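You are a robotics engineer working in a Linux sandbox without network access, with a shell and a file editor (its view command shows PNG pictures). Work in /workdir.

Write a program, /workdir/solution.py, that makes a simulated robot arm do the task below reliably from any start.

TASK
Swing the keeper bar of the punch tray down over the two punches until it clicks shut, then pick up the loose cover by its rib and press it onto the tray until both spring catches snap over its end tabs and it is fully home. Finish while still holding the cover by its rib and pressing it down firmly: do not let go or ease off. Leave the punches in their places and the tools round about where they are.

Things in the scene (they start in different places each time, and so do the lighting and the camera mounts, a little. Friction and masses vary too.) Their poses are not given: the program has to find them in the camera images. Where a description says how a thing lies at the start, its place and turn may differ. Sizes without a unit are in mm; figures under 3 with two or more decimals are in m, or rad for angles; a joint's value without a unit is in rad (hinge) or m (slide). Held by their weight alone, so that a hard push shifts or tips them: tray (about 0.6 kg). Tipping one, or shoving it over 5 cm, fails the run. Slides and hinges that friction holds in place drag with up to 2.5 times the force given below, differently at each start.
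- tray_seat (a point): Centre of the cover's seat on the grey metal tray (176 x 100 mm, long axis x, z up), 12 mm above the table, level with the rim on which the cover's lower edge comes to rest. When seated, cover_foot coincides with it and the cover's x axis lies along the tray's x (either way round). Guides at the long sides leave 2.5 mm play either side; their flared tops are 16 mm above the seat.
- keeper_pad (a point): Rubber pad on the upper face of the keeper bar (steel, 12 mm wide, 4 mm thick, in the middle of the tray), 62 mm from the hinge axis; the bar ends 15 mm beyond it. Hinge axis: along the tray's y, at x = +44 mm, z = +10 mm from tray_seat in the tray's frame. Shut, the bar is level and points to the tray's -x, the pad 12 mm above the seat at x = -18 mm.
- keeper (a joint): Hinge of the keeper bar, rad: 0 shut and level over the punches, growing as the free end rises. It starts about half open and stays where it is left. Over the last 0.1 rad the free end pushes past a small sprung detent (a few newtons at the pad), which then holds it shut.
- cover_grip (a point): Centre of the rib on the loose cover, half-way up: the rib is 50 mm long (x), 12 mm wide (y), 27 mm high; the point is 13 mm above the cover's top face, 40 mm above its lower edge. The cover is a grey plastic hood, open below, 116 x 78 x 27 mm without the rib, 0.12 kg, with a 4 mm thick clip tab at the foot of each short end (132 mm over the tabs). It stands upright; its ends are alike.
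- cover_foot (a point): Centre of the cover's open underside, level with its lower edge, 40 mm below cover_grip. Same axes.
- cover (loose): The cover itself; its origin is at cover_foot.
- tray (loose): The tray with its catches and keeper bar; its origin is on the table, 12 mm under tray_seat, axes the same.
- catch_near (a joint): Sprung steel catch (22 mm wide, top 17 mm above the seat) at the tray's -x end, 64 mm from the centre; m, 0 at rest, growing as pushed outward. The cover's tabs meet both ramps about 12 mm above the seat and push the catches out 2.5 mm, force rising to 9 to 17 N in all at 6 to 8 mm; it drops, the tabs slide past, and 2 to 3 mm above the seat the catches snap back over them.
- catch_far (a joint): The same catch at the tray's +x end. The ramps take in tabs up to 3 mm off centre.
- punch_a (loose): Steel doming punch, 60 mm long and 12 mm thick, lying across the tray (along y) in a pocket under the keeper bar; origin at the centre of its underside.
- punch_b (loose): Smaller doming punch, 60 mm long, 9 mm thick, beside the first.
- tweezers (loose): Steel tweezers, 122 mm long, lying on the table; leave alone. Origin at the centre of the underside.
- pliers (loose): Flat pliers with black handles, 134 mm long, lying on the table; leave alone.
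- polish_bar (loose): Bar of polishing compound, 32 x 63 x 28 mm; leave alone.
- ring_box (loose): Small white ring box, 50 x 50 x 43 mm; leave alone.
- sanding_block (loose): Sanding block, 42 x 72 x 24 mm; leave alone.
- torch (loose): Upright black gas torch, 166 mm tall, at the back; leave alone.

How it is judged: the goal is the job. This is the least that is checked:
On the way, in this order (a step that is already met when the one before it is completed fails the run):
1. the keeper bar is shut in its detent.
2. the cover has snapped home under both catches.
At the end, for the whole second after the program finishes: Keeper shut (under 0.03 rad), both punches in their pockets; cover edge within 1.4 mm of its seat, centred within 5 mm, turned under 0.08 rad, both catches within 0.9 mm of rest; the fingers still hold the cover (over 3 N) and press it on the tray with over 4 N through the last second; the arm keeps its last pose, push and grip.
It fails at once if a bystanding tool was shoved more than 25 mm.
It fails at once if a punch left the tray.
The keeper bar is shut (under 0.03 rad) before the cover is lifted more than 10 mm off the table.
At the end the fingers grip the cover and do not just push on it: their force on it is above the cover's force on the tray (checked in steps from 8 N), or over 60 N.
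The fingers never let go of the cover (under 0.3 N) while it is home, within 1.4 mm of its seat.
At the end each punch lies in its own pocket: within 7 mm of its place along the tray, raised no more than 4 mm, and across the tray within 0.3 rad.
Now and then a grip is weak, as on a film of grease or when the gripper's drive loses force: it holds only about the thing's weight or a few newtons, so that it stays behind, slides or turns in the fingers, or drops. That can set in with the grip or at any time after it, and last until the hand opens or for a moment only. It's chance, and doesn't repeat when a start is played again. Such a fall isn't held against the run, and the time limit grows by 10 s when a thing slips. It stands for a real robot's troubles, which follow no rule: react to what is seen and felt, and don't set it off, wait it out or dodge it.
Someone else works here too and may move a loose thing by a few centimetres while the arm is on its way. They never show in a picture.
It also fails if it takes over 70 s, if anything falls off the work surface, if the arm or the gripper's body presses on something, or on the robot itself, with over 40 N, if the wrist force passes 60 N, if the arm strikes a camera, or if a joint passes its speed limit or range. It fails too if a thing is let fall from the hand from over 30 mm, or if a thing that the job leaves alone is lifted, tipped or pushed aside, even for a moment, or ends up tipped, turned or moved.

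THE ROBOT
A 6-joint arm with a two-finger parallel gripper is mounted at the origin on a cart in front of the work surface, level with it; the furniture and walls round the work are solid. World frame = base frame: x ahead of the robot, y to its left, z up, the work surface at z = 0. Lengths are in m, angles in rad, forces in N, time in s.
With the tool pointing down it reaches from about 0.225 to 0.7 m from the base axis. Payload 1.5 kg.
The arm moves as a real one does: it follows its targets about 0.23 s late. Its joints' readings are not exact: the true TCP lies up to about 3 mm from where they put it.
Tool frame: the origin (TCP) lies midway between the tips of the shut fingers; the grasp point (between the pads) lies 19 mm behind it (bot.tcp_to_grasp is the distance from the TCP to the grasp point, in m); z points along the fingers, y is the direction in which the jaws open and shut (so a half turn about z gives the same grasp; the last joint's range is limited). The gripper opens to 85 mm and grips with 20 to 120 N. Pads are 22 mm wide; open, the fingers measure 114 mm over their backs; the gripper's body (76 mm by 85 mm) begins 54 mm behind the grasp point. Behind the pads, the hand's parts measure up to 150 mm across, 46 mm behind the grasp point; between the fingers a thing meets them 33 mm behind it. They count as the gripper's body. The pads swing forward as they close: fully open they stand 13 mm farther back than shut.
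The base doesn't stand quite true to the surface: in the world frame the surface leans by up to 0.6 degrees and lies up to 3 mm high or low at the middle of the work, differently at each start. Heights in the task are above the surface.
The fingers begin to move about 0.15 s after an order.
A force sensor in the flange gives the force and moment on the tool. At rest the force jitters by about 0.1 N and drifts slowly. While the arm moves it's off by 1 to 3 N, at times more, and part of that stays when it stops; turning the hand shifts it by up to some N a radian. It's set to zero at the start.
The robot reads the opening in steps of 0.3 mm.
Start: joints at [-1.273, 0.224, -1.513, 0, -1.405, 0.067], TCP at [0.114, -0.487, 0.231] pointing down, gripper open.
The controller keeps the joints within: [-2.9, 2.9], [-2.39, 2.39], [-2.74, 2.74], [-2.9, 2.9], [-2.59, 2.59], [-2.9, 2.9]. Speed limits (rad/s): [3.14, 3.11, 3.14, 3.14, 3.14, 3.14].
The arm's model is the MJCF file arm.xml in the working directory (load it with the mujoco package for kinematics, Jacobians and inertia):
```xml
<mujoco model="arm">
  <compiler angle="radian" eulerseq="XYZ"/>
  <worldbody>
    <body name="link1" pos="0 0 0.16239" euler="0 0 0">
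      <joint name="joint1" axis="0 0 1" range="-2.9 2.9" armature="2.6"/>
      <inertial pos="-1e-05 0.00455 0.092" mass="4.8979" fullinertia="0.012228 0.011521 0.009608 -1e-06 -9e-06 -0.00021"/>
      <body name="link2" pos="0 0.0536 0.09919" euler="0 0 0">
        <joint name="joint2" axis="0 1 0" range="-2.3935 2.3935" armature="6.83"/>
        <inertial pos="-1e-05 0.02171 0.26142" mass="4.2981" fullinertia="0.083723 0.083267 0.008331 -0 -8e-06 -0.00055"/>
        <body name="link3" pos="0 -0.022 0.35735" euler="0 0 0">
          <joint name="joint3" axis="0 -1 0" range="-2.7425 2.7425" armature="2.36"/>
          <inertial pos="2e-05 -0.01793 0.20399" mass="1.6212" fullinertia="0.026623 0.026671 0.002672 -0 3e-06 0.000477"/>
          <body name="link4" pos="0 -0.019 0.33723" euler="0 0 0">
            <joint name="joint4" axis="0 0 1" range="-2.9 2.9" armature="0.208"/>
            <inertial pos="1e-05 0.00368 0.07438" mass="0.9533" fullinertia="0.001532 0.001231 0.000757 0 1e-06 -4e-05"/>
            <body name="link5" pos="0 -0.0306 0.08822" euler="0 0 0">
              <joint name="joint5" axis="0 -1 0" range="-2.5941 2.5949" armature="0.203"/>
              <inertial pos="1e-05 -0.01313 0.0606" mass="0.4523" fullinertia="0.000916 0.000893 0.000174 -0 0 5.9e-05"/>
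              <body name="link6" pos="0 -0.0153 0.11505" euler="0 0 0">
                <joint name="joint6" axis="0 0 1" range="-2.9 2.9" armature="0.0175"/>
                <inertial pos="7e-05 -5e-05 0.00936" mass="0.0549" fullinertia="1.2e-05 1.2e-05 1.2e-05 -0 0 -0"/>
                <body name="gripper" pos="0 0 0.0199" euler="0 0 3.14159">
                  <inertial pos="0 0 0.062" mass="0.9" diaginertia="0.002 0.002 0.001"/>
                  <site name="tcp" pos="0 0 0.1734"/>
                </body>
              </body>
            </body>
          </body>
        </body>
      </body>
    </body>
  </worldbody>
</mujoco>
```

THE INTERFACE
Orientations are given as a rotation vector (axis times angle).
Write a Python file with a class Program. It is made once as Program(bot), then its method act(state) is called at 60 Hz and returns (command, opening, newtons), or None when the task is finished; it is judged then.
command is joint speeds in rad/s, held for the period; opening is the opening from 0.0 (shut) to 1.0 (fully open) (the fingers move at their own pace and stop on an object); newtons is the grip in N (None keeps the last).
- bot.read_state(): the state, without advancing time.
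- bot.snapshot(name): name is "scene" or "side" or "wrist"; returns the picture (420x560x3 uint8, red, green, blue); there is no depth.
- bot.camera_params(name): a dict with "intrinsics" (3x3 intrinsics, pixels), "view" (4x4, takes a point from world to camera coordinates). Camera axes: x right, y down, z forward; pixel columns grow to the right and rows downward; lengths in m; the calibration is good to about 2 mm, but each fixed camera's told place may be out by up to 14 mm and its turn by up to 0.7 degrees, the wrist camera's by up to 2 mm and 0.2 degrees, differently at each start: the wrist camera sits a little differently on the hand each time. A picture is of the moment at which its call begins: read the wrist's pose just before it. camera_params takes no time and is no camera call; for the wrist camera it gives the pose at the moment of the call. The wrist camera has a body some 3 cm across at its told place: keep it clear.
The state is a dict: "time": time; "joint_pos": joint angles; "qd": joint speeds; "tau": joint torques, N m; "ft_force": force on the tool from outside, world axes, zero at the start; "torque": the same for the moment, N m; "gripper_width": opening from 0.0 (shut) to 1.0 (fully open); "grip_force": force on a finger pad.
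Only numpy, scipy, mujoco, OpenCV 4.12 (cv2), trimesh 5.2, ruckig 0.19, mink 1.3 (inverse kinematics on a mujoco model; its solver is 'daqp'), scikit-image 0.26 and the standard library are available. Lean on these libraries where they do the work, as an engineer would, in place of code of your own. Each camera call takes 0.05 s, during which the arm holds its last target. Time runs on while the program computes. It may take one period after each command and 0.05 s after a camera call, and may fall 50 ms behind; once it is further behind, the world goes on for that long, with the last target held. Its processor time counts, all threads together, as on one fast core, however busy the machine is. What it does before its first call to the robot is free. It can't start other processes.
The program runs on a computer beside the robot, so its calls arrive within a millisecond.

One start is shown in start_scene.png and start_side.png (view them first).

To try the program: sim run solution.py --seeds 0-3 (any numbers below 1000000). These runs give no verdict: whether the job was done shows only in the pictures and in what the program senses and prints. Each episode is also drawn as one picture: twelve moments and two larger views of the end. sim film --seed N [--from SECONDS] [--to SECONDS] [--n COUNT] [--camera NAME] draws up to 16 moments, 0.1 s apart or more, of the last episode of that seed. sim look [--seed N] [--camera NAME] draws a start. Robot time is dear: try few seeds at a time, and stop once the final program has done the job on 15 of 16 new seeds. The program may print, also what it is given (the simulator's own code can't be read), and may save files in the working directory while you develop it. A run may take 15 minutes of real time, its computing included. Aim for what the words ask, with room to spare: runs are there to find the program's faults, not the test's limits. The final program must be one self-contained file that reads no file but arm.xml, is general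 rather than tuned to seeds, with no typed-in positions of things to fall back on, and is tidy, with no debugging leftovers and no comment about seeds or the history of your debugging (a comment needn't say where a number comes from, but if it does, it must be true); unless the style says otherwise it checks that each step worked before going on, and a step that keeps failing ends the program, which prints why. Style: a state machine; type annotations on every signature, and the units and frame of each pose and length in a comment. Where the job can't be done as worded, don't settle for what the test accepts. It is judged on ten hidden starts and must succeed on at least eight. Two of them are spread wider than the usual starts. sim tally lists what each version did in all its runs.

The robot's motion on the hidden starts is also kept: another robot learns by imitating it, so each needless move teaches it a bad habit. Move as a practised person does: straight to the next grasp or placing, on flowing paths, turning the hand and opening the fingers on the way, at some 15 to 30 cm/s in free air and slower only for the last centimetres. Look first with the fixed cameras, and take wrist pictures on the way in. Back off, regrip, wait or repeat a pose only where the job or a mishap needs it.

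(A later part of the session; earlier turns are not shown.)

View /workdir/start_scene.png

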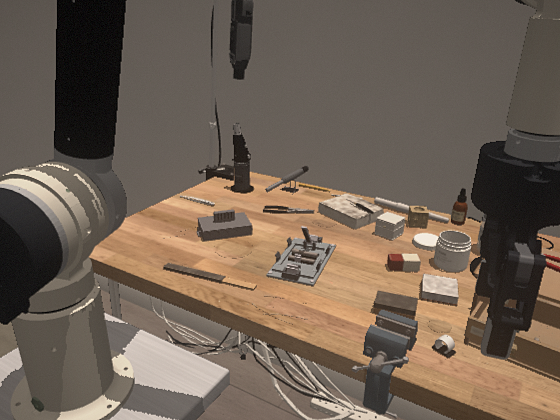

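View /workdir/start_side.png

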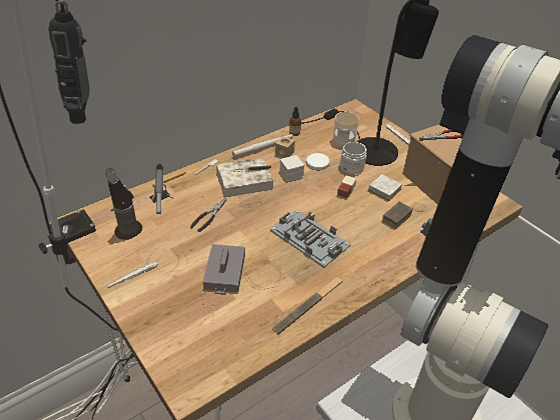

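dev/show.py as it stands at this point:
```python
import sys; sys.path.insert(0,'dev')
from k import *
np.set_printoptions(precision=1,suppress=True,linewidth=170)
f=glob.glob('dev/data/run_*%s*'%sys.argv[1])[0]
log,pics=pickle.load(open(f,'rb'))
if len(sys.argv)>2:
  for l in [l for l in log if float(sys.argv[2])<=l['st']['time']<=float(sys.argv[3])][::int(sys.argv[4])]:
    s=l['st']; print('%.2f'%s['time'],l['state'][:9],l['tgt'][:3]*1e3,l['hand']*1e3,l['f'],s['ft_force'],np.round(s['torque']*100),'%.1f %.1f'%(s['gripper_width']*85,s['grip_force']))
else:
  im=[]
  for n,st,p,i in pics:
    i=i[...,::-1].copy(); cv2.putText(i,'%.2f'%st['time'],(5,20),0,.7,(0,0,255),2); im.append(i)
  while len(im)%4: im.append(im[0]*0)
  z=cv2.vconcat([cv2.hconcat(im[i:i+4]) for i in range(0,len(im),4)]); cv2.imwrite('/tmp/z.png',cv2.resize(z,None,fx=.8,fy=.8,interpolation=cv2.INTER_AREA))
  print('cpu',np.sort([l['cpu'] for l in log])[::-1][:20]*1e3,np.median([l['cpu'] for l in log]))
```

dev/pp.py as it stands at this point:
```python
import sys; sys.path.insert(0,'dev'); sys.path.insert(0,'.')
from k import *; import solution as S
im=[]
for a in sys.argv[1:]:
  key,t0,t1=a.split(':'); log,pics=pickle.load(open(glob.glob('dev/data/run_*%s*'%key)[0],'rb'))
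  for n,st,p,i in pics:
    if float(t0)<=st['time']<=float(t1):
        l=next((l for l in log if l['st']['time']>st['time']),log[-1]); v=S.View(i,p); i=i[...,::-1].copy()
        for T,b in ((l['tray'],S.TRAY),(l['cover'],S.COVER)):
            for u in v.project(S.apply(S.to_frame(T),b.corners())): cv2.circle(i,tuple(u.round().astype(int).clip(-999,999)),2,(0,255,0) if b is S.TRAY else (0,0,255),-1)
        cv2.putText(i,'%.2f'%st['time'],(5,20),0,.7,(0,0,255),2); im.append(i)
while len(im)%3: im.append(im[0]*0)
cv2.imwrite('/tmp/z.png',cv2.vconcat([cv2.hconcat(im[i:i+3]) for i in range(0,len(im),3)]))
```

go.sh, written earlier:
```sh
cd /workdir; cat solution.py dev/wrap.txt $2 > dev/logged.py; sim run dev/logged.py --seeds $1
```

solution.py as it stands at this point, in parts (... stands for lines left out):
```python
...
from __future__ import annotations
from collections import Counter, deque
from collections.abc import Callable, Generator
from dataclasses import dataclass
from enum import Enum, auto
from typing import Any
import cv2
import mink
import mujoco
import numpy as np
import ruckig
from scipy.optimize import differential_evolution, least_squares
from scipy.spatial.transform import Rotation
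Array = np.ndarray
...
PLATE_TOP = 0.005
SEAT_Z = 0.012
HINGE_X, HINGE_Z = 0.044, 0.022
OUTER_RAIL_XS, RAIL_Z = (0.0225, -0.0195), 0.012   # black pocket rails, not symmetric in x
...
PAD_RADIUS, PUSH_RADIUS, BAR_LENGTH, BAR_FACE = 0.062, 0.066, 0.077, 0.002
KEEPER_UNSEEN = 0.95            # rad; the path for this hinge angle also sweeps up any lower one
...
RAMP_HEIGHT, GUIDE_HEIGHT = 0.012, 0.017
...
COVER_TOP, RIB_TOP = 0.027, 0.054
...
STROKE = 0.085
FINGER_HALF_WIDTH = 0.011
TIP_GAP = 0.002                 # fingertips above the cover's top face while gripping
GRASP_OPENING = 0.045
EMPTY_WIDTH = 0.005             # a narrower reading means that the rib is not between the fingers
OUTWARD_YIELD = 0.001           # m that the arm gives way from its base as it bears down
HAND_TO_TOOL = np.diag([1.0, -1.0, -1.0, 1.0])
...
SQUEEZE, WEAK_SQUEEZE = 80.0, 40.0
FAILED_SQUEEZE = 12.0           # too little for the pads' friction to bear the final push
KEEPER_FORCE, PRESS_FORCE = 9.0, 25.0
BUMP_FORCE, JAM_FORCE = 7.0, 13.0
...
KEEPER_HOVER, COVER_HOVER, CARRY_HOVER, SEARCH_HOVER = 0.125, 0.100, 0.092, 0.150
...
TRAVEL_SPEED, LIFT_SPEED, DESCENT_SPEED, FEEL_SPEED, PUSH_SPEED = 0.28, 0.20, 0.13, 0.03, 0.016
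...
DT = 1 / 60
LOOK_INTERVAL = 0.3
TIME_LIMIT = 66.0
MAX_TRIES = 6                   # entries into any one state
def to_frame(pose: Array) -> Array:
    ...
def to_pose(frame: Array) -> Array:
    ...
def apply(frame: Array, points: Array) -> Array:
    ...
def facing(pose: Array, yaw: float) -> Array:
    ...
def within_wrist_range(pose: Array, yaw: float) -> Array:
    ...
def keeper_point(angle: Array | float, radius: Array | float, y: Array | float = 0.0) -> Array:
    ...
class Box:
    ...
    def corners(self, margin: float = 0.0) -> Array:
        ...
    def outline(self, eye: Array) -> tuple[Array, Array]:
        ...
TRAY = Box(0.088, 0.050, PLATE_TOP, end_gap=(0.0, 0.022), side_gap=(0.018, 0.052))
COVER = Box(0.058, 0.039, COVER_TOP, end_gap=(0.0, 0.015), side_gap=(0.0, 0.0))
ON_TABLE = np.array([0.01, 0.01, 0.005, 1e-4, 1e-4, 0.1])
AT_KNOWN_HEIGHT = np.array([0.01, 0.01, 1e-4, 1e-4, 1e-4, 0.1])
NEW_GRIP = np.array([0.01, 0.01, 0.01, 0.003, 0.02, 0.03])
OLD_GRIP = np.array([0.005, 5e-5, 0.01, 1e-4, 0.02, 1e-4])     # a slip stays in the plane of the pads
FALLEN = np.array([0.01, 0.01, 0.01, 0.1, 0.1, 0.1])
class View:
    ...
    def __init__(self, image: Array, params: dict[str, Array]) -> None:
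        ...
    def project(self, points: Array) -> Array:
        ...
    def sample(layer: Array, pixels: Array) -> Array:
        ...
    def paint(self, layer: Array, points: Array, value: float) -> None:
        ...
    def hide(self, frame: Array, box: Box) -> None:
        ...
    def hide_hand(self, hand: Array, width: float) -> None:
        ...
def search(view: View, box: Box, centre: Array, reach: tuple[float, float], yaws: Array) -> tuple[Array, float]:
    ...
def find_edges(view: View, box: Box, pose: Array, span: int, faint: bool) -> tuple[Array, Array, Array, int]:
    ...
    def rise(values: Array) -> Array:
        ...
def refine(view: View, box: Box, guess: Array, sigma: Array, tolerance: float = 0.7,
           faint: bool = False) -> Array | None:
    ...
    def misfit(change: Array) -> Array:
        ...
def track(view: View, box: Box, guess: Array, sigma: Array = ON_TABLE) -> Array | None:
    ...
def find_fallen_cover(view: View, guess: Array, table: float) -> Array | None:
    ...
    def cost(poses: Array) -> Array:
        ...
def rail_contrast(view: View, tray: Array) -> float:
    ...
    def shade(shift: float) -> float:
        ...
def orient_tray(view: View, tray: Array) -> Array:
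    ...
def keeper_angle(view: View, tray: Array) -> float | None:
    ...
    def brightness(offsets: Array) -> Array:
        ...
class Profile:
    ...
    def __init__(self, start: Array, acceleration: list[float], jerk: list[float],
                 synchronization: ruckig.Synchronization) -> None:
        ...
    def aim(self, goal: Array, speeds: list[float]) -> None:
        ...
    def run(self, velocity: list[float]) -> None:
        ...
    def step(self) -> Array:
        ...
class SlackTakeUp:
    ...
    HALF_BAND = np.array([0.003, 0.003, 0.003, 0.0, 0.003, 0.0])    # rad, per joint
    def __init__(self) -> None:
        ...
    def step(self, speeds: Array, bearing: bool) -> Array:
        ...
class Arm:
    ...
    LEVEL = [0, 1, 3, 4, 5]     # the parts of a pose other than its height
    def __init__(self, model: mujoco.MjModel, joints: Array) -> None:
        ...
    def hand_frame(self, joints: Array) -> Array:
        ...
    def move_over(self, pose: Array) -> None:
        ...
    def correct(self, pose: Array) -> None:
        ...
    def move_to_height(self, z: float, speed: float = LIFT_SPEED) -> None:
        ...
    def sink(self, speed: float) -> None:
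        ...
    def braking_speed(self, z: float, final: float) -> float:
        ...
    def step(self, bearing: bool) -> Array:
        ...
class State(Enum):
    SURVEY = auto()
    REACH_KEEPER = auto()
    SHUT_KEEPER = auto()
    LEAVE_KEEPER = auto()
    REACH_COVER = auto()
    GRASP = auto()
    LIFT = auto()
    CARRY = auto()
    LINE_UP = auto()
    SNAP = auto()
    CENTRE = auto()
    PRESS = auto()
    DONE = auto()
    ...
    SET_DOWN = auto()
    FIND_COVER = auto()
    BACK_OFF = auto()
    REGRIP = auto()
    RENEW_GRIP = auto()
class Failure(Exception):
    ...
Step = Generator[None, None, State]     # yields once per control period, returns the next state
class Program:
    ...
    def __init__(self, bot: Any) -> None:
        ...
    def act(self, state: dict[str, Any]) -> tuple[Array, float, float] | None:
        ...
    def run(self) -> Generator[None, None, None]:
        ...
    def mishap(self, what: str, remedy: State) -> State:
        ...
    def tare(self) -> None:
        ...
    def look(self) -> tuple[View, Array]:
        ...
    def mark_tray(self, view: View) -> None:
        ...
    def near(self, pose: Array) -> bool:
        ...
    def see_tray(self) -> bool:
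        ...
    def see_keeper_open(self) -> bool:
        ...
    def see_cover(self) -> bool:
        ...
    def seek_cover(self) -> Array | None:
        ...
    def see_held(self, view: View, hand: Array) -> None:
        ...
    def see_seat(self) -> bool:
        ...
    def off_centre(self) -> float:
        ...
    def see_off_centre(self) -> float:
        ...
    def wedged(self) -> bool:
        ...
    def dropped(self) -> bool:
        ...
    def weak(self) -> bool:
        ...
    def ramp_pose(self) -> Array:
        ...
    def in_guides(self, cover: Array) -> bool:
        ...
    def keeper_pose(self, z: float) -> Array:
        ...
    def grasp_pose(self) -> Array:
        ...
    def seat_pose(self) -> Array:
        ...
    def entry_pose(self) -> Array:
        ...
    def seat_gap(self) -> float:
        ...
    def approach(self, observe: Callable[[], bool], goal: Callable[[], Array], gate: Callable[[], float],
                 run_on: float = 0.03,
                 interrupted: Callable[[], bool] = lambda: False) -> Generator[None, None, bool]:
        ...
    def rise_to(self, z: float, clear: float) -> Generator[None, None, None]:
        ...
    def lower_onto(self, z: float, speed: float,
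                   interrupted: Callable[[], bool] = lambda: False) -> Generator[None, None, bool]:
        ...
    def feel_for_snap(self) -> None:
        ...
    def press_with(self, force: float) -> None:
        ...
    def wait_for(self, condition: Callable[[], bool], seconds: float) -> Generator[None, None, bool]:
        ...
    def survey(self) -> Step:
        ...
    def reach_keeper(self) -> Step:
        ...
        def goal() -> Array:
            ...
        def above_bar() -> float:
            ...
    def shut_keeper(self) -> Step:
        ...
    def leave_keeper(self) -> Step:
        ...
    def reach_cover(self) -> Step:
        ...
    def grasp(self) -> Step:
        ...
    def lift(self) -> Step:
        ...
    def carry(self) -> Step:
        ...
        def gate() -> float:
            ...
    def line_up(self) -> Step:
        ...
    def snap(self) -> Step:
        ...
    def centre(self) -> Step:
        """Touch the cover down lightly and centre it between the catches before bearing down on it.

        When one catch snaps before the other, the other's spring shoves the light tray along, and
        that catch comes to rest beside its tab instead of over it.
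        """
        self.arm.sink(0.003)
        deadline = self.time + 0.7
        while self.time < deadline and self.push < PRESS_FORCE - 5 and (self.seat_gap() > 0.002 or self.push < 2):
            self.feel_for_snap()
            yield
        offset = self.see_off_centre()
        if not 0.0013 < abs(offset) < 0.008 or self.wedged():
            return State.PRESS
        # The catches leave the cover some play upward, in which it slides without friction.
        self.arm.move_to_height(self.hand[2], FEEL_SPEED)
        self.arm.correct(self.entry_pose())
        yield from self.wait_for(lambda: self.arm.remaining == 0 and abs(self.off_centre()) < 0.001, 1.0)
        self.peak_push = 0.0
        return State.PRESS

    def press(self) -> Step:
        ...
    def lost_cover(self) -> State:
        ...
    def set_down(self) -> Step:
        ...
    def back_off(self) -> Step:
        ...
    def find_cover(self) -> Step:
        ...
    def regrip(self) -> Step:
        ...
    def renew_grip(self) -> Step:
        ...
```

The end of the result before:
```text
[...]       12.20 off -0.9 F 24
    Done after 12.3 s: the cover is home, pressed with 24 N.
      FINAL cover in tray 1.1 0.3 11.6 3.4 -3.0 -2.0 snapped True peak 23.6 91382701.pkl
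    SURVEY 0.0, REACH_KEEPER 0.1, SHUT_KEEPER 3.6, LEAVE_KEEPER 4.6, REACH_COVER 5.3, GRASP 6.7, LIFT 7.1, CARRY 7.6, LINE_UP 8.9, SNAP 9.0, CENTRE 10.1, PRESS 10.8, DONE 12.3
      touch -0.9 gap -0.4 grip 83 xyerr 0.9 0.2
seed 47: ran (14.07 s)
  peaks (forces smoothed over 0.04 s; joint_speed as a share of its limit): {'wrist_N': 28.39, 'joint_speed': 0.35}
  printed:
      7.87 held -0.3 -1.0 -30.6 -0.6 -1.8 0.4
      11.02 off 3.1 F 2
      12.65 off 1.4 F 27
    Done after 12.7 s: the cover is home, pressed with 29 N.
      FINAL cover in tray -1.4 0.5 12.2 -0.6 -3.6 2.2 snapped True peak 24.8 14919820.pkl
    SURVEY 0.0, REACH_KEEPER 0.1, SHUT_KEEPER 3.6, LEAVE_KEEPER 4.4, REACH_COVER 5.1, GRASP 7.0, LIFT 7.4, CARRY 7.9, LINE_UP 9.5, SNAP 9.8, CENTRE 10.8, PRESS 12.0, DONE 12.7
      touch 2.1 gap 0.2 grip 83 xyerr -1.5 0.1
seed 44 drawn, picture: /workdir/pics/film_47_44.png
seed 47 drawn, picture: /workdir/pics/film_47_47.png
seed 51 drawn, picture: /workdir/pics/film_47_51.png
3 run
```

```bash
cd /workdir && python dev/show.py 07622340 5.9 11.0 8 | cut -c1-150; python dev/show.py 07622340 13.6 16.3 5; python dev/show.py 91382701 10.2 12.3 5;python dev/show.py 14919820 10.8 12.7 5
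```

```text
5.90 REACH_COV [540.9 109.7  27.6] [540.6 108.5  37.9   0.6   1.6 592.7] [-1.1] [-0.4  1.3 -0.6] [-3.  1.  3.] 45.1 0.0
6.03 GRASP [540.9 109.7  27.6] [540.5 108.5  29.6   0.8   2.1 592.8] [-0.3] [0.2 0.9 0.1] [-3.  1.  3.] 45.1 0.0
6.17 GRASP [540.9 109.7  27.6] [541.3 108.7  28.1   0.1  -0.1 592.9] [-0.] [0.  0.8 0.5] [-3. -0.  3.] 31.8 0.0
6.30 GRASP [540.9 109.7  27.6] [541.6 108.7  28.   -0.5  -1.  593.1] [0.9] [ 1.1 -0.1  1.7] [-44. -26.   2.] 11.8 3.0
6.43 LIFT [540.9 109.7  31.4] [541.8 108.8  28.2  -1.1  -1.3 593.8] [11.4] [ 0.2 -0.9 11.6] [-50.  -1.  -4.] 10.6 81.1
6.57 SET_DOWN [540.9 109.7  49.9] [541.6 108.9  28.   -1.   -1.  594. ] [3.6] [0.8 0.3 3.3] [-31. -20.   3.] 11.2 34.3
6.70 SET_DOWN [541.6 108.8  75.3] [537.8 108.3  32.8   2.5   8.7 594.6] [-2.4] [-0.3  0.9 -2.6] [-4.  8.  2.] 11.8 14.9
6.83 SET_DOWN [541.6 108.7  88.8] [539.  108.6  54.4   1.6   6.1 595.6] [-0.3] [-0.5  2.6  0.3] [2. 9. 3.] 11.5 4.2
6.97 REACH_COV [541.6 108.7  89.8] [541.4 109.3  75.4  -0.6   0.  596.3] [-0.3] [ 0.9  0.9 -0.4] [-6.  3.  3.] 0.0 0.0
7.10 REACH_COV [541.6 108.7  89.7] [541.9 109.4  85.   -1.1  -1.6 596.6] [0.5] [0.5 0.7 0.6] [-4.  2.  2.] 8.5 0.0
7.23 REACH_COV [541.6 108.7  89.7] [541.5 109.3  87.2  -0.5   0.2 596.7] [0.4] [0.6 0.9 0.7] [-4.  3.  2.] 28.1 0.0
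7.42 REACH_COV [541.  108.   88.8] [541.6 109.3  88.8  -0.6  -0.1 596.8] [-0.5] [-0.   1.  -0.1] [-4.  0.  2.] 45.1 0.0
7.55 REACH_COV [538.4 105.8  76.8] [541.9 109.4  89.7  -1.1  -1.5 597.6] [-0.2] [ 0.5  0.6 -0.1] [-3.  2.  3.] 45.1 0.0
7.73 REACH_COV [538.2 105.7  59.5] [540.8 108.2  82.5  -2.5  -5.4 598.5] [1.6] [0.3 0.2 2.2] [-5.  2.  1.] 45.1 0.0
7.87 REACH_COV [538.2 105.7  42.2] [538.3 106.4  67.8  -0.6  -0.2 597.3] [-0.3] [ 0.8  1.5 -0.5] [-5.  4.  4.] 45.1 0.0
8.00 REACH_COV [538.2 105.7  29.1] [537.8 105.8  52.    0.    1.6 596.4] [0.1] [0.5 0.9 0.1] [-3.  1.  2.] 45.1 0.0
8.13 GRASP [538.2 105.7  27.7] [537.3 105.4  36.7   0.7   3.4 596.1] [-0.] [ 0.5 -0.  -0.1] [-3.  0.  2.] 45.1 0.0
8.27 GRASP [538.2 105.7  27.7] [537.3 105.4  29.1   0.6   3.4 595.9] [0.1] [0.7 0.4 0.2] [-4.  2.  3.] 45.1 0.0
8.40 GRASP [538.2 105.7  27.7] [538.2 105.6  27.9  -0.3   0.8 595.9] [0.6] [0.2 0.6 0.7] [-2. -2.  2.] 29.3 0.0
8.53 LIFT [538.2 105.7  27.7] [538.7 105.7  28.1  -0.9  -0.7 595.9] [3.7] [1.6 0.5 6.2] [-35. -17.   0.] 10.6 81.1
8.67 LIFT [538.2 105.7  33. ] [538.7 105.7  28.   -0.9  -0.7 596. ] [12.8] [-1.3  1.  12.8] [-28.   8.  -1.] 10.6 81.1
8.80 SET_DOWN [538.2 105.7  53.2] [538.5 105.6  27.9  -0.7  -0.4 595.9] [3.] [0.9 0.  2.5] [-27. -18.   2.] 11.5 25.7
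8.93 SET_DOWN [538.4 105.5  77.9] [534.4 104.6  34.6   3.1  10.2 595.9] [-1.3] [-0.8 -0.5 -1.2] [-3.  7.  3.] 11.8 12.6
9.07 SET_DOWN [538.4 105.5  89.5] [536.6 105.2  57.7   1.1   4.7 595.9] [0.2] [1.1 2.2 0.3] [-3.  3.  3.] 7.9 0.0
9.20 REACH_COV [538.4 105.5  89.8] [538.4 105.6  77.3  -0.7  -0.3 595.8] [0.6] [1.2 0.2 0.5] [-2.  3.  2.] 0.0 0.0
9.33 REACH_COV [538.4 105.5  89.8] [538.8 105.3  85.5  -1.   -1.3 595.3] [-0.1] [ 0.3  0.5 -0.2] [-4.  2.  2.] 10.9 0.0
9.47 REACH_COV [538.4 105.5  89.8] [538.4 105.1  87.4  -0.4   0.3 595.3] [-0.4] [ 0.6  1.2 -0.5] [-4.  3.  2.] 30.6 0.0
9.65 REACH_COV [537.5 104.5  88.2] [538.6 105.2  89.   -0.6  -0.2 595.3] [-0.2] [-0.1  1.1 -0. ] [-3.  1.  3.] 45.1 0.0
9.78 REACH_COV [535.4 102.   74.7] [538.8 105.4  89.7  -0.3  -1.7 595.1] [0.2] [0.3 0.9 0.2] [-2.  1.  2.] 45.1 0.0
9.97 REACH_COV [535.4 101.8  57.4] [537.7 103.4  80.8  -1.7  -5.5 594.6] [2.] [0.7 0.4 1.5] [-3. -0.  3.] 45.1 0.0
10.10 REACH_COV [535.4 101.8  40.1] [535.3 102.1  65.9   0.3   0.  594.4] [0.9] [-0.1  0.6  1.3] [-4.  3.  1.] 45.1 0.0
10.23 REACH_COV [535.4 101.8  28.5] [534.8 101.9  50.    0.8   1.6 594.3] [2.] [1.  0.9 2. ] [-5.  0.  2.] 45.1 0.0
10.37 GRASP [535.4 101.8  27.7] [534.3 101.7  35.3   1.5   3.4 594.3] [0.1] [1.2 1.3 0.2] [-3.  1.  2.] 45.1 0.0
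10.50 GRASP [535.4 101.8  27.7] [534.5 101.7  28.7   1.3   2.9 594.3] [0.3] [-0.   0.8  0.3] [-4.  2.  4.] 45.1 0.0
10.63 GRASP [535.4 101.8  27.7] [535.3 101.9  27.8   0.4   0.3 594.3] [0.6] [0.5 0.9 0.5] [-3.  1.  3.] 26.9 0.0
10.77 LIFT [535.4 101.8  27.8] [535.7 102.   28.   -0.2  -0.8 594.4] [10.7] [ 0.6  0.8 14.2] [-33. -11.   0.] 10.6 81.6
10.90 LIFT [535.4 101.8  34.7] [535.7 102.   28.   -0.2  -0.9 594.4] [13.3] [-0.9  1.2 13.1] [-31.  10.   0.] 10.6 81.1
13.60 CENTRE [566.5 -85.7  41.8] [ 568.1  -85.8   47.6    0.5   -4.2 -156.5] [4.1] [-1.6  0.8  2.8] [ 2. 30.  2.] 10.6 80.0
13.68 CENTRE [566.5 -85.7  41.4] [ 567.7  -85.8   45.3    0.4   -3.2 -156.5] [3.3] [-0.3  0.8  3. ] [-3.  6.  2.] 10.6 79.9
13.77 CENTRE [566.5 -85.7  41.2] [ 567.4  -85.7   43.4    0.4   -2.4 -156.5] [-3.] [ 1.6  0.1 -3.7] [ -4. -20.  -0.] 10.6 78.9
13.85 CENTRE [566.5 -85.7  40.9] [ 566.6  -85.7   41.8    0.3   -0.4 -156.5] [-0.8] [-0.4  0.7 -1.5] [-5.  6.  3.] 10.6 79.1
13.93 CENTRE [566.5 -85.7  40.7] [ 566.6  -85.7   41.7    0.3   -0.3 -156.6] [-0.4] [ 0.6  0.5 -0.4] [-5.  1.  3.] 10.6 79.1
14.02 CENTRE [566.5 -85.7  40.4] [ 566.7  -85.7   41.7    0.3   -0.6 -156.5] [-0.3] [ 0.4  0.9 -1. ] [-6.  2.  4.] 10.6 79.1
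14.10 CENTRE [566.5 -85.7  40.2] [ 567.2  -85.7   41.7    0.4   -2.  -156.5] [-0.3] [ 0.5  0.6 -0.4] [-5.  1.  2.] 10.6 79.1
14.18 CENTRE [566.5 -85.7  39.9] [ 567.2  -85.7   41.5    0.4   -2.  -156.5] [-0.5] [ 0.5  0.8 -0.8] [-3.  1.  1.] 10.6 79.1
14.32 CENTRE [566.4 -85.7  39.7] [ 567.2  -85.7   41.3    0.3   -1.9 -156.5] [4.4] [-0.4  0.9  4.9] [-7.  4.  3.] 10.6 79.9
14.40 CENTRE [565.6 -85.6  40.9] [ 567.3  -85.8   41.2    0.4   -2.3 -156.5] [4.5] [-0.6  1.3  4.2] [-15.   8.   1.] 10.6 79.9
14.48 CENTRE [564.6 -85.6  41.3] [ 567.4  -85.8   41.2    0.4   -2.4 -156.5] [5.7] [0.6 0.8 6.2] [-14. -15.  -0.] 10.6 80.1
14.57 CENTRE [564.5 -85.6  41.3] [ 567.3  -85.8   41.2    0.3   -2.4 -156.5] [11.9] [ 3.1  0.5 12.2] [-14. -64.   0.] 10.6 80.7
14.65 CENTRE [564.5 -85.6  41.3] [ 567.2  -85.8   41.2    0.3   -3.1 -156.5] [11.6] [ 3.3  0.3 11.7] [-18. -57.   3.] 10.6 80.8
14.73 CENTRE [564.5 -85.6  41.3] [ 567.   -85.7   41.2    0.4   -3.4 -156.5] [12.] [ 3.5  0.2 11.9] [-21. -56.   4.] 10.6 80.9
14.82 CENTRE [564.5 -85.6  41.3] [ 566.9  -85.7   41.2    0.4   -3.7 -156.5] [13.3] [ 3.1  0.6 13.3] [-19. -55.   0.] 10.6 81.0
14.90 CENTRE [564.5 -85.6  41.3] [ 566.9  -85.7   41.2    0.4   -3.7 -156.5] [14.3] [ 3.   0.4 14. ] [-18. -51.   2.] 10.6 81.1
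14.98 CENTRE [564.5 -85.6  41.3] [ 566.9  -85.7   41.2    0.4   -3.8 -156.5] [14.5] [ 3.   0.4 14.3] [-17. -50.   2.] 10.6 81.2
15.07 CENTRE [564.5 -85.6  41.3] [ 566.9  -85.7   41.2    0.4   -3.7 -156.5] [15.1] [ 3.2  0.5 14.7] [-17. -51.   1.] 10.6 81.2
15.15 CENTRE [564.5 -85.6  41.3] [ 566.9  -85.7   41.2    0.4   -3.8 -156.5] [15.2] [ 2.8  0.4 15.1] [-17. -51.   1.] 10.6 81.2
15.23 CENTRE [564.5 -85.6  41.3] [ 566.9  -85.7   41.2    0.4   -3.8 -156.5] [15.] [ 3.1  0.4 14.7] [-17. -51.   1.] 10.6 81.2
15.32 PRESS [564.5 -85.6  41. ] [ 566.9  -85.7   41.2    0.4   -3.8 -156.4] [15.2] [ 3.3  0.5 14.9] [-16. -51.   0.] 10.6 81.2
15.40 PRESS [564.5 -85.6  40.6] [ 566.9  -85.7   41.2    0.4   -3.7 -156.5] [15.1] [ 2.9  0.4 15. ] [-18. -52.   1.] 10.6 81.2
15.48 PRESS [564.5 -85.6  40.3] [ 566.9  -85.7   41.2    0.4   -3.8 -156.5] [15.5] [ 3.2  0.3 15.2] [-16. -56.  -0.] 10.6 81.2
15.57 PRESS [564.5 -85.6  39.9] [ 566.9  -85.7   41.2    0.4   -3.8 -156.5] [17.6] [ 2.1  0.6 17.3] [-11. -35.   1.] 10.6 81.5
15.65 PRESS [564.5 -85.6  39.7] [ 566.9  -85.7   41.2    0.4   -3.8 -156.5] [17.9] [ 2.3  0.6 17.5] [-12. -36.  -0.] 10.6 81.5
15.73 PRESS [564.5 -85.6  39.4] [ 566.9  -85.7   41.2    0.4   -3.9 -156.5] [19.] [ 0.2  1.  18.6] [-7. -2.  2.] 10.6 81.7
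15.82 PRESS [564.5 -85.6  39.2] [ 566.9  -85.7   41.2    0.4   -3.9 -156.5] [19.4] [ 0.3  1.1 19.1] [-7. -2.  1.] 10.6 81.7
15.90 PRESS [564.5 -85.6  39. ] [ 566.9  -85.7   41.2    0.4   -3.9 -156.5] [19.3] [ 0.3  0.6 19.1] [-7. -1.  2.] 10.6 81.7
15.98 PRESS [564.5 -85.6  38.9] [ 566.9  -85.7   41.2    0.4   -4.1 -156.4] [25.3] [-0.8  1.2 24.9] [ 2. 25.  1.] 10.6 82.6
16.07 PRESS [564.5 -85.6  38.9] [ 566.9  -85.7   41.2    0.4   -4.1 -156.4] [25.1] [-0.9  1.1 24.8] [ 0. 25.  1.] 10.6 82.6
16.15 PRESS [564.5 -85.6  38.9] [ 566.9  -85.7   41.2    0.3   -4.1 -156.4] [25.3] [-1.1  1.7 24.9] [ 0. 25. -0.] 10.6 82.6
16.28 DONE [564.5 -85.6  38.9] [ 566.9  -85.7   41.2    0.4   -4.1 -156.4] [25.2] [-0.8  1.3 24.8] [ 0. 25.  0.] 10.6 82.6
10.20 CENTRE [472.2 173.5  38.1] [472.6 173.5  40.4   0.5  -1.  -30. ] [-4.3] [-1.6 -0.6 -5.4] [ -4. -51.  11.] 10.3 78.5
10.28 CENTRE [472.2 173.4  37.8] [471.9 173.3  39.2  -0.4   1.  -30.1] [2.8] [-4.9 -0.   2.3] [ 1.  0. 12.] 10.6 79.5
10.42 CENTRE [471.6 173.2  38.7] [472.1 173.5  39.   -0.1   0.2 -29.8] [6.3] [-6.3 -1.1  4.6] [-28.  21.   8.] 10.6 79.9
10.50 CENTRE [469.4 173.2  39.2] [472.4 173.6  39.    0.3  -0.5 -29.8] [5.9] [-6.3 -1.5  4.4] [-28.  16.   8.] 10.6 79.9
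10.58 CENTRE [467.6 173.2  39.2] [472.2 173.6  38.8   0.   -0.5 -29.5] [8.4] [-5.8  1.2  7.8] [  6. -27.  12.] 10.6 80.3
10.67 CENTRE [467.4 173.2  39.2] [471.9 173.5  38.7  -0.2  -2.6 -28.4] [6.5] [-1.8 -0.4  4.7] [-14. -67.  12.] 10.6 80.2
10.75 CENTRE [467.4 173.2  39.2] [470.6 173.5  38.7  -0.2  -2.6 -28.3] [6.8] [-2.2 -0.7  5.1] [-14. -64.  11.] 10.6 80.2
10.83 CENTRE [467.4 173.2  39.2] [469.4 173.3  38.9  -0.4  -2.1 -28.3] [4.6] [-2.3 -0.2  2.9] [ -5. -47.  12.] 10.6 79.7
10.92 PRESS [467.4 173.2  38.7] [468.6 173.2  39.   -0.6  -1.8 -28.3] [3.] [-2.7 -0.5  1.3] [ -2. -27.  10.] 10.6 79.5
11.00 PRESS [467.4 173.2  37.9] [468.2 173.1  39.   -0.7  -1.5 -28.3] [2.9] [-2.4 -0.4  1.4] [  1. -31.  11.] 10.6 79.5
11.08 PRESS [467.4 173.2  37.1] [468.1 173.1  39.   -0.8  -1.4 -28.3] [3.6] [-2.3 -0.3  2.2] [  0. -38.  11.] 10.6 79.5
11.17 PRESS [467.4 173.2  36.3] [468.1 173.1  38.9  -0.7  -1.5 -28.4] [5.5] [-4.6 -0.5  4.2] [ -6. -12.   8.] 10.6 79.7
11.25 PRESS [467.4 173.2  35.6] [468.1 173.2  38.7  -0.5  -1.9 -28.3] [8.1] [-5.4 -0.2  6.7] [-14.  -6.   7.] 10.6 80.2
11.33 PRESS [467.4 173.2  35. ] [468.3 173.3  38.7  -0.1  -2.7 -28.3] [9.3] [-5.9 -1.   7.7] [-22.  -3.   6.] 10.6 80.4
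11.42 PRESS [467.4 173.2  34.5] [468.5 173.3  38.6   0.2  -3.5 -28.3] [11.9] [-6.3 -0.7 10.7] [-33.   8.   6.] 10.6 80.8
11.50 PRESS [467.4 173.2  34. ] [468.7 173.4  38.6   0.5  -4.2 -28.3] [14.3] [-7.  -1.4 12.8] [-43.  19.   7.] 10.6 81.1
11.58 PRESS [467.4 173.2  33.7] [468.9 173.5  38.6   0.8  -4.8 -28.3] [16.1] [-7.3 -1.5 14.5] [-50.  30.  10.] 10.6 81.4
11.67 PRESS [467.4 173.2  33.3] [469.1 173.6  38.6   1.1  -5.4 -28.3] [17.3] [-7.6 -1.7 16. ] [-53.  39.  10.] 10.6 81.6
11.75 PRESS [467.4 173.2  33.1] [469.2 173.6  38.6   1.3  -5.9 -28.3] [19.1] [-8.  -1.8 17.7] [-57.  47.   9.] 10.6 81.8
11.83 PRESS [467.4 173.2  32.9] [469.3 173.7  38.6   1.5  -6.3 -28.3] [20.1] [-7.8 -1.9 18.9] [-58.  56.   9.] 10.6 82.0
11.92 PRESS [467.4 173.2  32.7] [469.4 173.7  38.6   1.7  -6.6 -28.3] [21.4] [-8.4 -1.8 19.9] [-61.  62.  10.] 10.6 82.2
12.00 PRESS [467.4 173.2  32.6] [469.5 173.8  38.6   1.8  -6.9 -28.2] [22.4] [-8.4 -2.3 20.7] [-64.  65.  10.] 10.6 82.3
12.08 PRESS [467.4 173.2  32.5] [469.6 173.8  38.6   1.9  -7.1 -28.3] [22.7] [-8.8 -2.4 21.1] [-65.  70.  10.] 10.6 82.4
12.17 PRESS [467.4 173.2  32.5] [469.6 173.8  38.6   2.   -7.4 -28.3] [23.4] [-9.  -2.5 21.9] [-65.  72.  10.] 10.6 82.4
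10.80 SNAP [521.8 158.7  39.8] [524.3 159.7  46.    0.7  -6.4 253.5] [5.1] [3.  2.8 2.9] [ 16. -12.  11.] 10.3 79.5
10.88 CENTRE [521.8 158.7  38.7] [523.8 159.5  43.9   0.6  -5.2 253.5] [2.5] [ 4.5  4.3 -0.1] [ 20. -44.  11.] 10.3 79.1
10.97 CENTRE [521.8 158.7  38.4] [522.4 159.   41.4   0.3  -1.6 253.4] [-1.8] [ 3.4  2.7 -1.5] [ 12. -14.  11.] 10.3 78.6
11.10 CENTRE [521.8 158.8  38.4] [522.1 158.8  40.4   0.1  -0.4 253.5] [11.2] [1.8 3.  9.6] [-3. 27. 11.] 10.3 80.4
11.18 CENTRE [522.9 158.9  40. ] [522.2 158.9  40.4   0.1  -0.8 253.5] [11.5] [1.5 2.3 9.4] [-19.  36.  13.] 10.3 80.4
11.27 CENTRE [524.1 158.9  40.4] [522.2 158.9  40.3   0.1  -0.8 253.7] [11.3] [1.5 2.1 9.4] [-17.  36.   6.] 10.3 80.4
11.35 CENTRE [524.2 158.9  40.4] [522.3 158.9  40.3   0.1  -0.8 254.4] [16.3] [ 0.5  1.7 14. ] [-25.  56.   9.] 10.3 81.0
11.43 CENTRE [524.2 158.9  40.4] [522.9 159.1  40.3   0.2  -1.4 255.1] [12.] [ 1.   2.5 10.3] [-24.  43.  12.] 10.3 80.6
11.52 CENTRE [524.2 158.9  40.4] [523.4 159.3  40.3   0.2  -2.  255.4] [12.2] [ 1.2  2.2 10.7] [-25.  44.  11.] 10.3 80.6
11.60 CENTRE [524.2 158.9  40.4] [523.6 159.4  40.3   0.2  -2.1 255.6] [13.] [ 1.3  2.1 11.5] [-27.  51.  10.] 10.3 80.6
11.68 CENTRE [524.2 158.9  40.4] [523.6 159.4  40.3   0.2  -2.1 255.6] [13.6] [ 0.8  2.1 11.9] [-28.  50.   9.] 10.3 80.6
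11.77 CENTRE [524.2 158.9  40.4] [523.6 159.4  40.3   0.2  -2.1 255.7] [13.8] [ 1.   2.  12.2] [-27.  53.   8.] 10.3 80.6
11.85 CENTRE [524.2 158.9  40.4] [523.6 159.4  40.3   0.2  -2.1 255.7] [13.8] [ 1.   2.2 12.1] [-27.  52.  10.] 10.3 80.6
11.93 CENTRE [524.2 158.9  40.4] [523.6 159.4  40.3   0.2  -2.1 255.7] [13.5] [ 0.8  1.7 12. ] [-25.  52.   8.] 10.3 80.6
12.02 PRESS [524.2 158.9  40.4] [523.6 159.4  40.3   0.2  -2.1 255.7] [13.5] [ 1.   1.9 11.8] [-27.  51.   8.] 10.3 80.6
12.10 PRESS [524.2 158.9  40. ] [523.6 159.4  40.3   0.2  -2.1 255.7] [13.5] [ 0.8  2.1 11.9] [-27.  53.   7.] 10.3 80.6
12.18 PRESS [524.2 158.9  39.6] [523.6 159.4  40.3   0.2  -2.1 255.7] [13.6] [ 1.   2.  11.9] [-27.  54.   8.] 10.3 80.6
12.27 PRESS [524.2 158.9  39.2] [523.6 159.4  40.3   0.2  -2.1 255.7] [13.6] [ 0.9  2.2 12. ] [-27.  53.   7.] 10.3 80.6
12.35 PRESS [524.2 158.9  38.8] [523.6 159.4  40.3   0.   -2.  255.8] [20.9] [-1.4  2.8 19.8] [-4. 98.  6.] 10.3 81.6
12.43 PRESS [524.2 158.9  38.7] [523.6 159.4  40.3   0.1  -2.  255.8] [22.1] [-1.9  3.2 20.7] [-3. 98.  7.] 10.3 81.7
12.52 PRESS [524.2 158.9  38.6] [523.6 159.4  40.3   0.1  -2.  255.8] [22.] [-1.7  3.3 20.2] [ -4. 100.   7.] 10.3 81.7
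12.60 PRESS [524.2 158.9  38.5] [523.6 159.4  40.3   0.   -2.  255.8] [22.1] [-1.9  3.1 20.3] [ -3. 100.   7.] 10.3 81.7
```

```bash
cd /workdir && cat > dev/e22.py <<'E'
exec(open('dev/ed.py').read())
rep("self.arm.move_to_height(self.hand[2], FEEL_SPEED)","self.arm.move_to_height(self.hand[2] + 0.0008, FEEL_SPEED)")
rep("if not 0.0013 < abs(offset) < 0.008 or self.wedged():","if not 0.0015 < abs(offset) < 0.008 or self.wedged():")
save()
E
python dev/e22.py; cat > dev/x_jam.txt <<'E'
_Q=Program
class Program(_Q):
    _n=0
    def back_off(s):
        s._n+=1; return super().back_off()
    def entry_pose(s):
        p=super().entry_pose()
        if s._n==0: p[:3]+=to_frame(s.tray)[:3,0]*(0.005 if s.tray[1]<0 else -0.004)
        return p
E
sh dev/go.sh 51,47 dev/x_jam.txt | grep -v "survey\| keeper True\| cover True\| seat "
```

```text
seed 51: ran (14.88 s)
  peaks (forces smoothed over 0.04 s; joint_speed as a share of its limit): {'wrist_N': 23.16, 'joint_speed': 0.2}
  printed:
      6.75 held -0.2 -0.7 -30.3 0.7 -3.3 -0.9
    8.8 s: the cover landed on top of the guides or catches; going to BACK_OFF.
      11.63 off -2.9 F 2
      13.47 off -1.1 F 23
    Done after 13.5 s: the cover is home, pressed with 23 N.
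      FINAL cover in tray 1.3 0.8 11.1 1.2 -9.9 1.9 snapped True peak 23.3 70130964.pkl
    SURVEY 0.0, REACH_KEEPER 0.1, SHUT_KEEPER 2.9, LEAVE_KEEPER 3.9, REACH_COVER 4.5, GRASP 5.9, LIFT 6.3, CARRY 6.8, LINE_UP 7.8, SNAP 8.2, BACK_OFF 8.8, CARRY 9.4, LINE_UP 9.8, SNAP 10.0, CENTRE 11.0, PRESS 12.1, DONE 13.5
      touch 0.7 gap -0.9 grip 83 xyerr 1.2 0.7
seed 47: ran (25.08 s)
  peaks (forces smoothed over 0.04 s; joint_speed as a share of its limit): {'wrist_N': 27.27, 'joint_speed': 0.35}
  printed:
      7.87 held -0.3 -1.0 -30.6 -0.6 -1.7 0.4
      11.00 off 3.2 F 3
      12.88 off 4.1 F 25
    12.9 s: the cover is off centre; going to CENTRE.
      12.88 off 4.1 F 25
      14.78 off 3.8 F 23
    14.8 s: the cover is off centre; going to CENTRE.
      14.78 off 3.9 F 23
      16.93 off 3.8 F 25
    16.9 s: the cover is off centre; going to CENTRE.
      16.93 off 3.7 F 25
      19.45 off 3.8 F 27
    19.4 s: the cover is off centre; going to CENTRE.
      19.45 off 3.8 F 27
      22.37 off 3.6 F 25
    22.4 s: the cover is off centre; going to CENTRE.
      22.37 off 3.6 F 25
      23.68 off 3.7 F 23
    23.7 s: the cover is off centre; going to CENTRE.
    Gave up in CENTRE: this step has been tried 6 times.
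      FINAL cover in tray -3.6 0.1 12.2 -0.8 -4.1 2.0 snapped True peak 23.2 65141295.pkl
    SURVEY 0.0, REACH_KEEPER 0.1, SHUT_KEEPER 3.6, LEAVE_KEEPER 4.4, REACH_COVER 5.1, GRASP 7.0, LIFT 7.4, CARRY 7.9, LINE_UP 9.5, SNAP 9.8, CENTRE 10.9, PRESS 12.0, CENTRE 12.9, PRESS 13.9, CENTRE 14.8, PRESS 15.8, CENTRE 16.9, PRESS 17.9, CENTRE 19.4, PRESS 20.4, CENTRE 22.4, PRESS 23.4, CENTRE 23.7
      touch 2.1 gap 0.3 grip 82 xyerr -3.6 -0.9
seed 47 drawn, picture: /workdir/pics/film_49_47.png
seed 51 drawn, picture: /workdir/pics/film_49_51.png
2 run
```

```bash
cd /workdir && sed "s/('CARRY','SNAP')/('CARRY','LINE_UP','SNAP')/g; s/COND/s.state.name=='SNAP'/" dev/x_drop.tpl > dev/x_drop.txt; sh dev/go.sh 52 dev/x_drop.txt | grep -v "survey\| keeper True\| cover True\| seat "; sh dev/go.sh 53 dev/x_weak.txt | grep -v "survey\| keeper True\| cover True\| seat "
```

```text
seed 52: ran (14.71 s, 0.14 s of it while the program computed)
  peaks (forces smoothed over 0.04 s; joint_speed as a share of its limit): {'wrist_N': 42.63, 'joint_speed': 0.19}
  printed:
      7.20 held -0.9 -1.0 -30.5 -0.4 2.1 -0.1
      INJECT 9.0833
    9.4 s: the cover is no longer in the fingers; going to FIND_COVER.
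      13.29 off -0.7 F 41
    Done after 13.4 s: the cover is home, pressed with 41 N.
      FINAL cover in tray 0.8 -0.0 23.9 -0.3 -0.9 -0.1 snapped False peak 40.6 84070222.pkl
    SURVEY 0.0, REACH_KEEPER 0.1, SHUT_KEEPER 3.0, LEAVE_KEEPER 3.8, REACH_COVER 4.5, GRASP 6.4, LIFT 6.8, CARRY 7.3, LINE_UP 8.8, SNAP 9.1, FIND_COVER 9.4, REACH_COVER 10.3, GRASP 12.2, SNAP 12.6, PRESS 13.0, DONE 13.4
      touch 0.6 gap 11.9 grip 85 xyerr 0.7 -0.2
seed 52 drawn, picture: /workdir/pics/film_50_52.png
1 run
seed 53: ran (18.83 s)
  peaks (forces smoothed over 0.04 s; joint_speed as a share of its limit): {'wrist_N': 26.03, 'joint_speed': 0.19}
  printed:
    7.1 s: the grip does not hold the cover; going to SET_DOWN.
      7.63 held -0.6 -0.8 -30.4 0.8 2.0 -2.2
      10.47 held -1.3 -0.8 -32.8 0.9 3.1 -1.6
      FAKE WEAK 10.5333
    13.0 s: the grip is not firm enough to press with; going to REGRIP.
      14.57 off -4.1 F 2
      FAKE WEAK 15.1667
      16.20 off -0.7 F 24
    16.2 s: the grip has failed and only the fingertips press; going to RENEW_GRIP.
      17.42 off 0.1 F 26
    Done after 17.5 s: the cover is home, pressed with 25 N.
      FINAL cover in tray 0.1 -0.2 10.5 0.2 0.5 1.2 snapped True peak 25.9 13420232.pkl
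    SURVEY 0.0, REACH_KEEPER 0.1, SHUT_KEEPER 2.7, LEAVE_KEEPER 3.6, REACH_COVER 4.3, GRASP 6.4, LIFT 6.8, SET_DOWN 7.1, REGRIP 9.2, GRASP 9.7, LIFT 10.0, CARRY 10.5, LINE_UP 12.4, SNAP 12.6, REGRIP 13.0, GRASP 13.5, SNAP 13.8, CENTRE 14.4, PRESS 15.2, RENEW_GRIP 16.2, PRESS 16.8, DONE 17.5
      touch 0.6 gap -1.5 grip 83 xyerr 0.1 -0.2
seed 53 drawn, picture: /workdir/pics/film_51_53.png
1 run
```

```bash
cd /workdir && python dev/show.py 84070222 9.0 10.0 5 | cut -c1-150;  python dev/show.py 84070222 12.1 13.4 4 | cut -c1-150; python dev/pp.py 84070222:10.2:14
```

View /tmp/z.png

```text
9.00 LINE_UP [ 520.5 -131.7   59.8] [ 519.1 -126.5   71.4   -0.3    2.1 -269.4] [-0.1] [ 1.3 -1.  -2. ] [-4. -1. -2.] 10.3 79.2
9.08 SNAP [ 520.5 -131.7   59.8] [ 520.1 -129.    65.7   -0.2    0.8 -278.1] [0.7] [ 2.  -0.9 -1.5] [-3. -3. -1.] 10.3 79.2
9.22 SNAP [ 520.5 -131.9   58.2] [ 521.1 -130.7   61.6    0.    -0.9 -284.2] [1.2] [ 1.1 -0.4 -1. ] [-1. -3. -2.] 10.3 79.3
9.30 SNAP [ 520.5 -131.9   54.8] [ 521.6 -131.2   60.7    0.2   -2.2 -285.6] [1.] [ 1.2 -0.6 -1. ] [-2. -2. -1.] 11.8 11.8
9.38 SNAP [ 520.5 -131.9   53.2] [ 522.2 -131.6   59.8    0.3   -4.  -286.2] [2.3] [ 0.8 -0.3 -0. ] [-0. -2. -2.] 18.8 0.0
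9.47 FIND_COVE [ 520.5 -131.9   52.8] [ 522.9 -132.    58.2    0.5   -5.3 -286.7] [2.3] [ 1.4 -0.6  0.1] [-1. -4. -3.] 18.8 0.0
9.55 FIND_COVE [ 520.5 -131.9   57.5] [ 522.5 -132.1   56.1    0.3   -4.2 -286.9] [2.4] [ 1.3 -0.7  0.1] [-3. -2. -2.] 18.8 0.0
9.63 FIND_COVE [ 520.5 -131.9   68.4] [ 522.  -132.1   55.6    0.3   -3.2 -287.1] [2.6] [ 1.2 -0.9  0.3] [-2. -3. -3.] 24.5 0.0
9.72 FIND_COVE [ 520.5 -131.9   84.2] [ 521.6 -132.1   56.     0.1   -2.1 -287.2] [1.3] [ 1.5 -0.8 -1. ] [-2. -8. -3.] 36.9 0.0
9.80 FIND_COVE [ 521.  -132.2  100.9] [ 518.5 -131.6   61.5   -0.7    6.1 -287.4] [1.3] [-0.2 -1.4 -0.8] [-2.  1. -2.] 44.8 0.0
9.88 FIND_COVE [ 521.4 -132.4  117.6] [ 519.5 -131.8   74.9   -0.5    3.7 -287.4] [2.6] [ 1.7 -1.1  0.2] [-3. -2. -2.] 45.1 0.0
9.97 FIND_COVE [ 521.4 -132.4  133.3] [ 521.3 -132.2   90.7    0.    -0.8 -287.5] [2.9] [0.8 0.3 1. ] [-3. -4. -2.] 45.1 0.0
12.11 REACH_COV [ 520.6 -131.9   54.2] [ 521.2 -131.9   61.3    0.    -1.3 -287. ] [0.3] [ 0.6 -1.3  0.1] [-2. -2. -2.] 45.1 0.0
12.18 GRASP [ 520.6 -131.9   52.8] [ 521.2 -131.9   59.4    0.    -1.3 -287. ] [0.1] [ 1.5 -1.4 -0.1] [-1. -3. -3.] 45.1 0.0
12.24 GRASP [ 520.6 -131.9   52.7] [ 521.2 -131.9   57.5    0.    -1.3 -287. ] [0.6] [ 1.1 -1.6  0.1] [-1. -3. -2.] 45.1 0.0
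12.31 GRASP [ 520.6 -131.9   52.7] [ 521.1 -131.9   55.7    0.    -1.1 -287. ] [0.1] [ 1.5 -0.8 -0.4] [-1. -3. -1.] 45.1 0.0
12.38 GRASP [ 520.6 -131.9   52.7] [ 521.  -131.8   54.5    0.    -0.8 -287. ] [0.] [ 1.4 -1.6 -0.2] [-3. -2. -2.] 36.6 0.0
12.44 GRASP [ 520.6 -131.9   52.7] [ 521.1 -131.8   53.8    0.    -0.9 -287. ] [0.3] [ 1.1 -1.6  0. ] [-2. -2. -2.] 26.9 0.0
12.51 GRASP [ 520.6 -131.9   52.7] [ 521.1 -131.9   53.5    0.    -1.1 -287. ] [0.4] [ 1.  -1.4  0.1] [-3. -3. -3.] 16.9 0.0
12.57 SNAP [ 520.6 -131.9   52.6] [ 521.3 -131.9   53.7   -0.1   -1.7 -286.8] [13.3] [ 0.2 -0.  17.3] [25.  7. -4.] 9.7 82.2
12.64 SNAP [ 520.6 -131.9   51.9] [ 521.3 -131.9   53.7   -0.1   -1.7 -286.8] [15.1] [ 0.5  0.5 15. ] [31. 13. -4.] 9.7 81.8
12.71 SNAP [ 520.6 -131.9   51. ] [ 521.3 -131.9   53.7   -0.1   -1.7 -286.8] [15.5] [ 0.2  0.2 15.3] [30. 14. -5.] 9.7 81.8
12.78 SNAP [ 520.6 -131.9   50.2] [ 521.3 -131.9   53.7   -0.1   -1.7 -286.8] [15.3] [ 0.1  0.5 15.1] [31. 13. -5.] 9.7 81.8
12.84 SNAP [ 520.6 -131.9   49.5] [ 521.3 -131.9   53.7   -0.1   -1.8 -286.8] [16.8] [-1.5  1.1 16.4] [38. 47. -5.] 9.7 81.9
12.91 SNAP [ 520.6 -131.9   48.7] [ 521.4 -132.    53.7   -0.1   -2.  -286.8] [17.6] [-2.2  0.6 17.2] [33. 67. -5.] 9.7 82.0
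12.97 SNAP [ 520.6 -131.9   48.1] [ 521.7 -132.1   53.7   -0.2   -2.7 -286.7] [24.4] [-4.3  1.9 25.4] [55. 97. -3.] 9.7 83.1
13.04 PRESS [ 520.6 -131.9   47.9] [ 521.7 -132.1   53.6   -0.3   -2.6 -286.6] [30.8] [-4.8  2.9 30.9] [ 72. 112.  -4.] 9.7 83.7
13.11 PRESS [ 520.6 -131.9   47.9] [ 521.7 -132.1   53.6   -0.3   -2.6 -286.6] [36.1] [-7.7  3.7 36.4] [ 89. 158.  -5.] 9.7 84.5
13.18 PRESS [ 520.6 -131.9   47.9] [ 521.7 -132.1   53.6   -0.3   -2.6 -286.6] [38.5] [-7.6  3.7 38.5] [ 91. 164.  -4.] 9.7 84.8
13.24 PRESS [ 520.6 -131.9   47.9] [ 521.7 -132.1   53.6   -0.3   -2.6 -286.6] [40.1] [-8.2  4.2 40.2] [ 94. 169.  -4.] 9.7 85.0
13.36 DONE [ 520.6 -131.9   47.9] [ 521.7 -132.1   53.6   -0.3   -2.5 -286.6] [41.1] [-8.3  3.8 41.1] [ 96. 175.  -5.] 9.7 85.1
```

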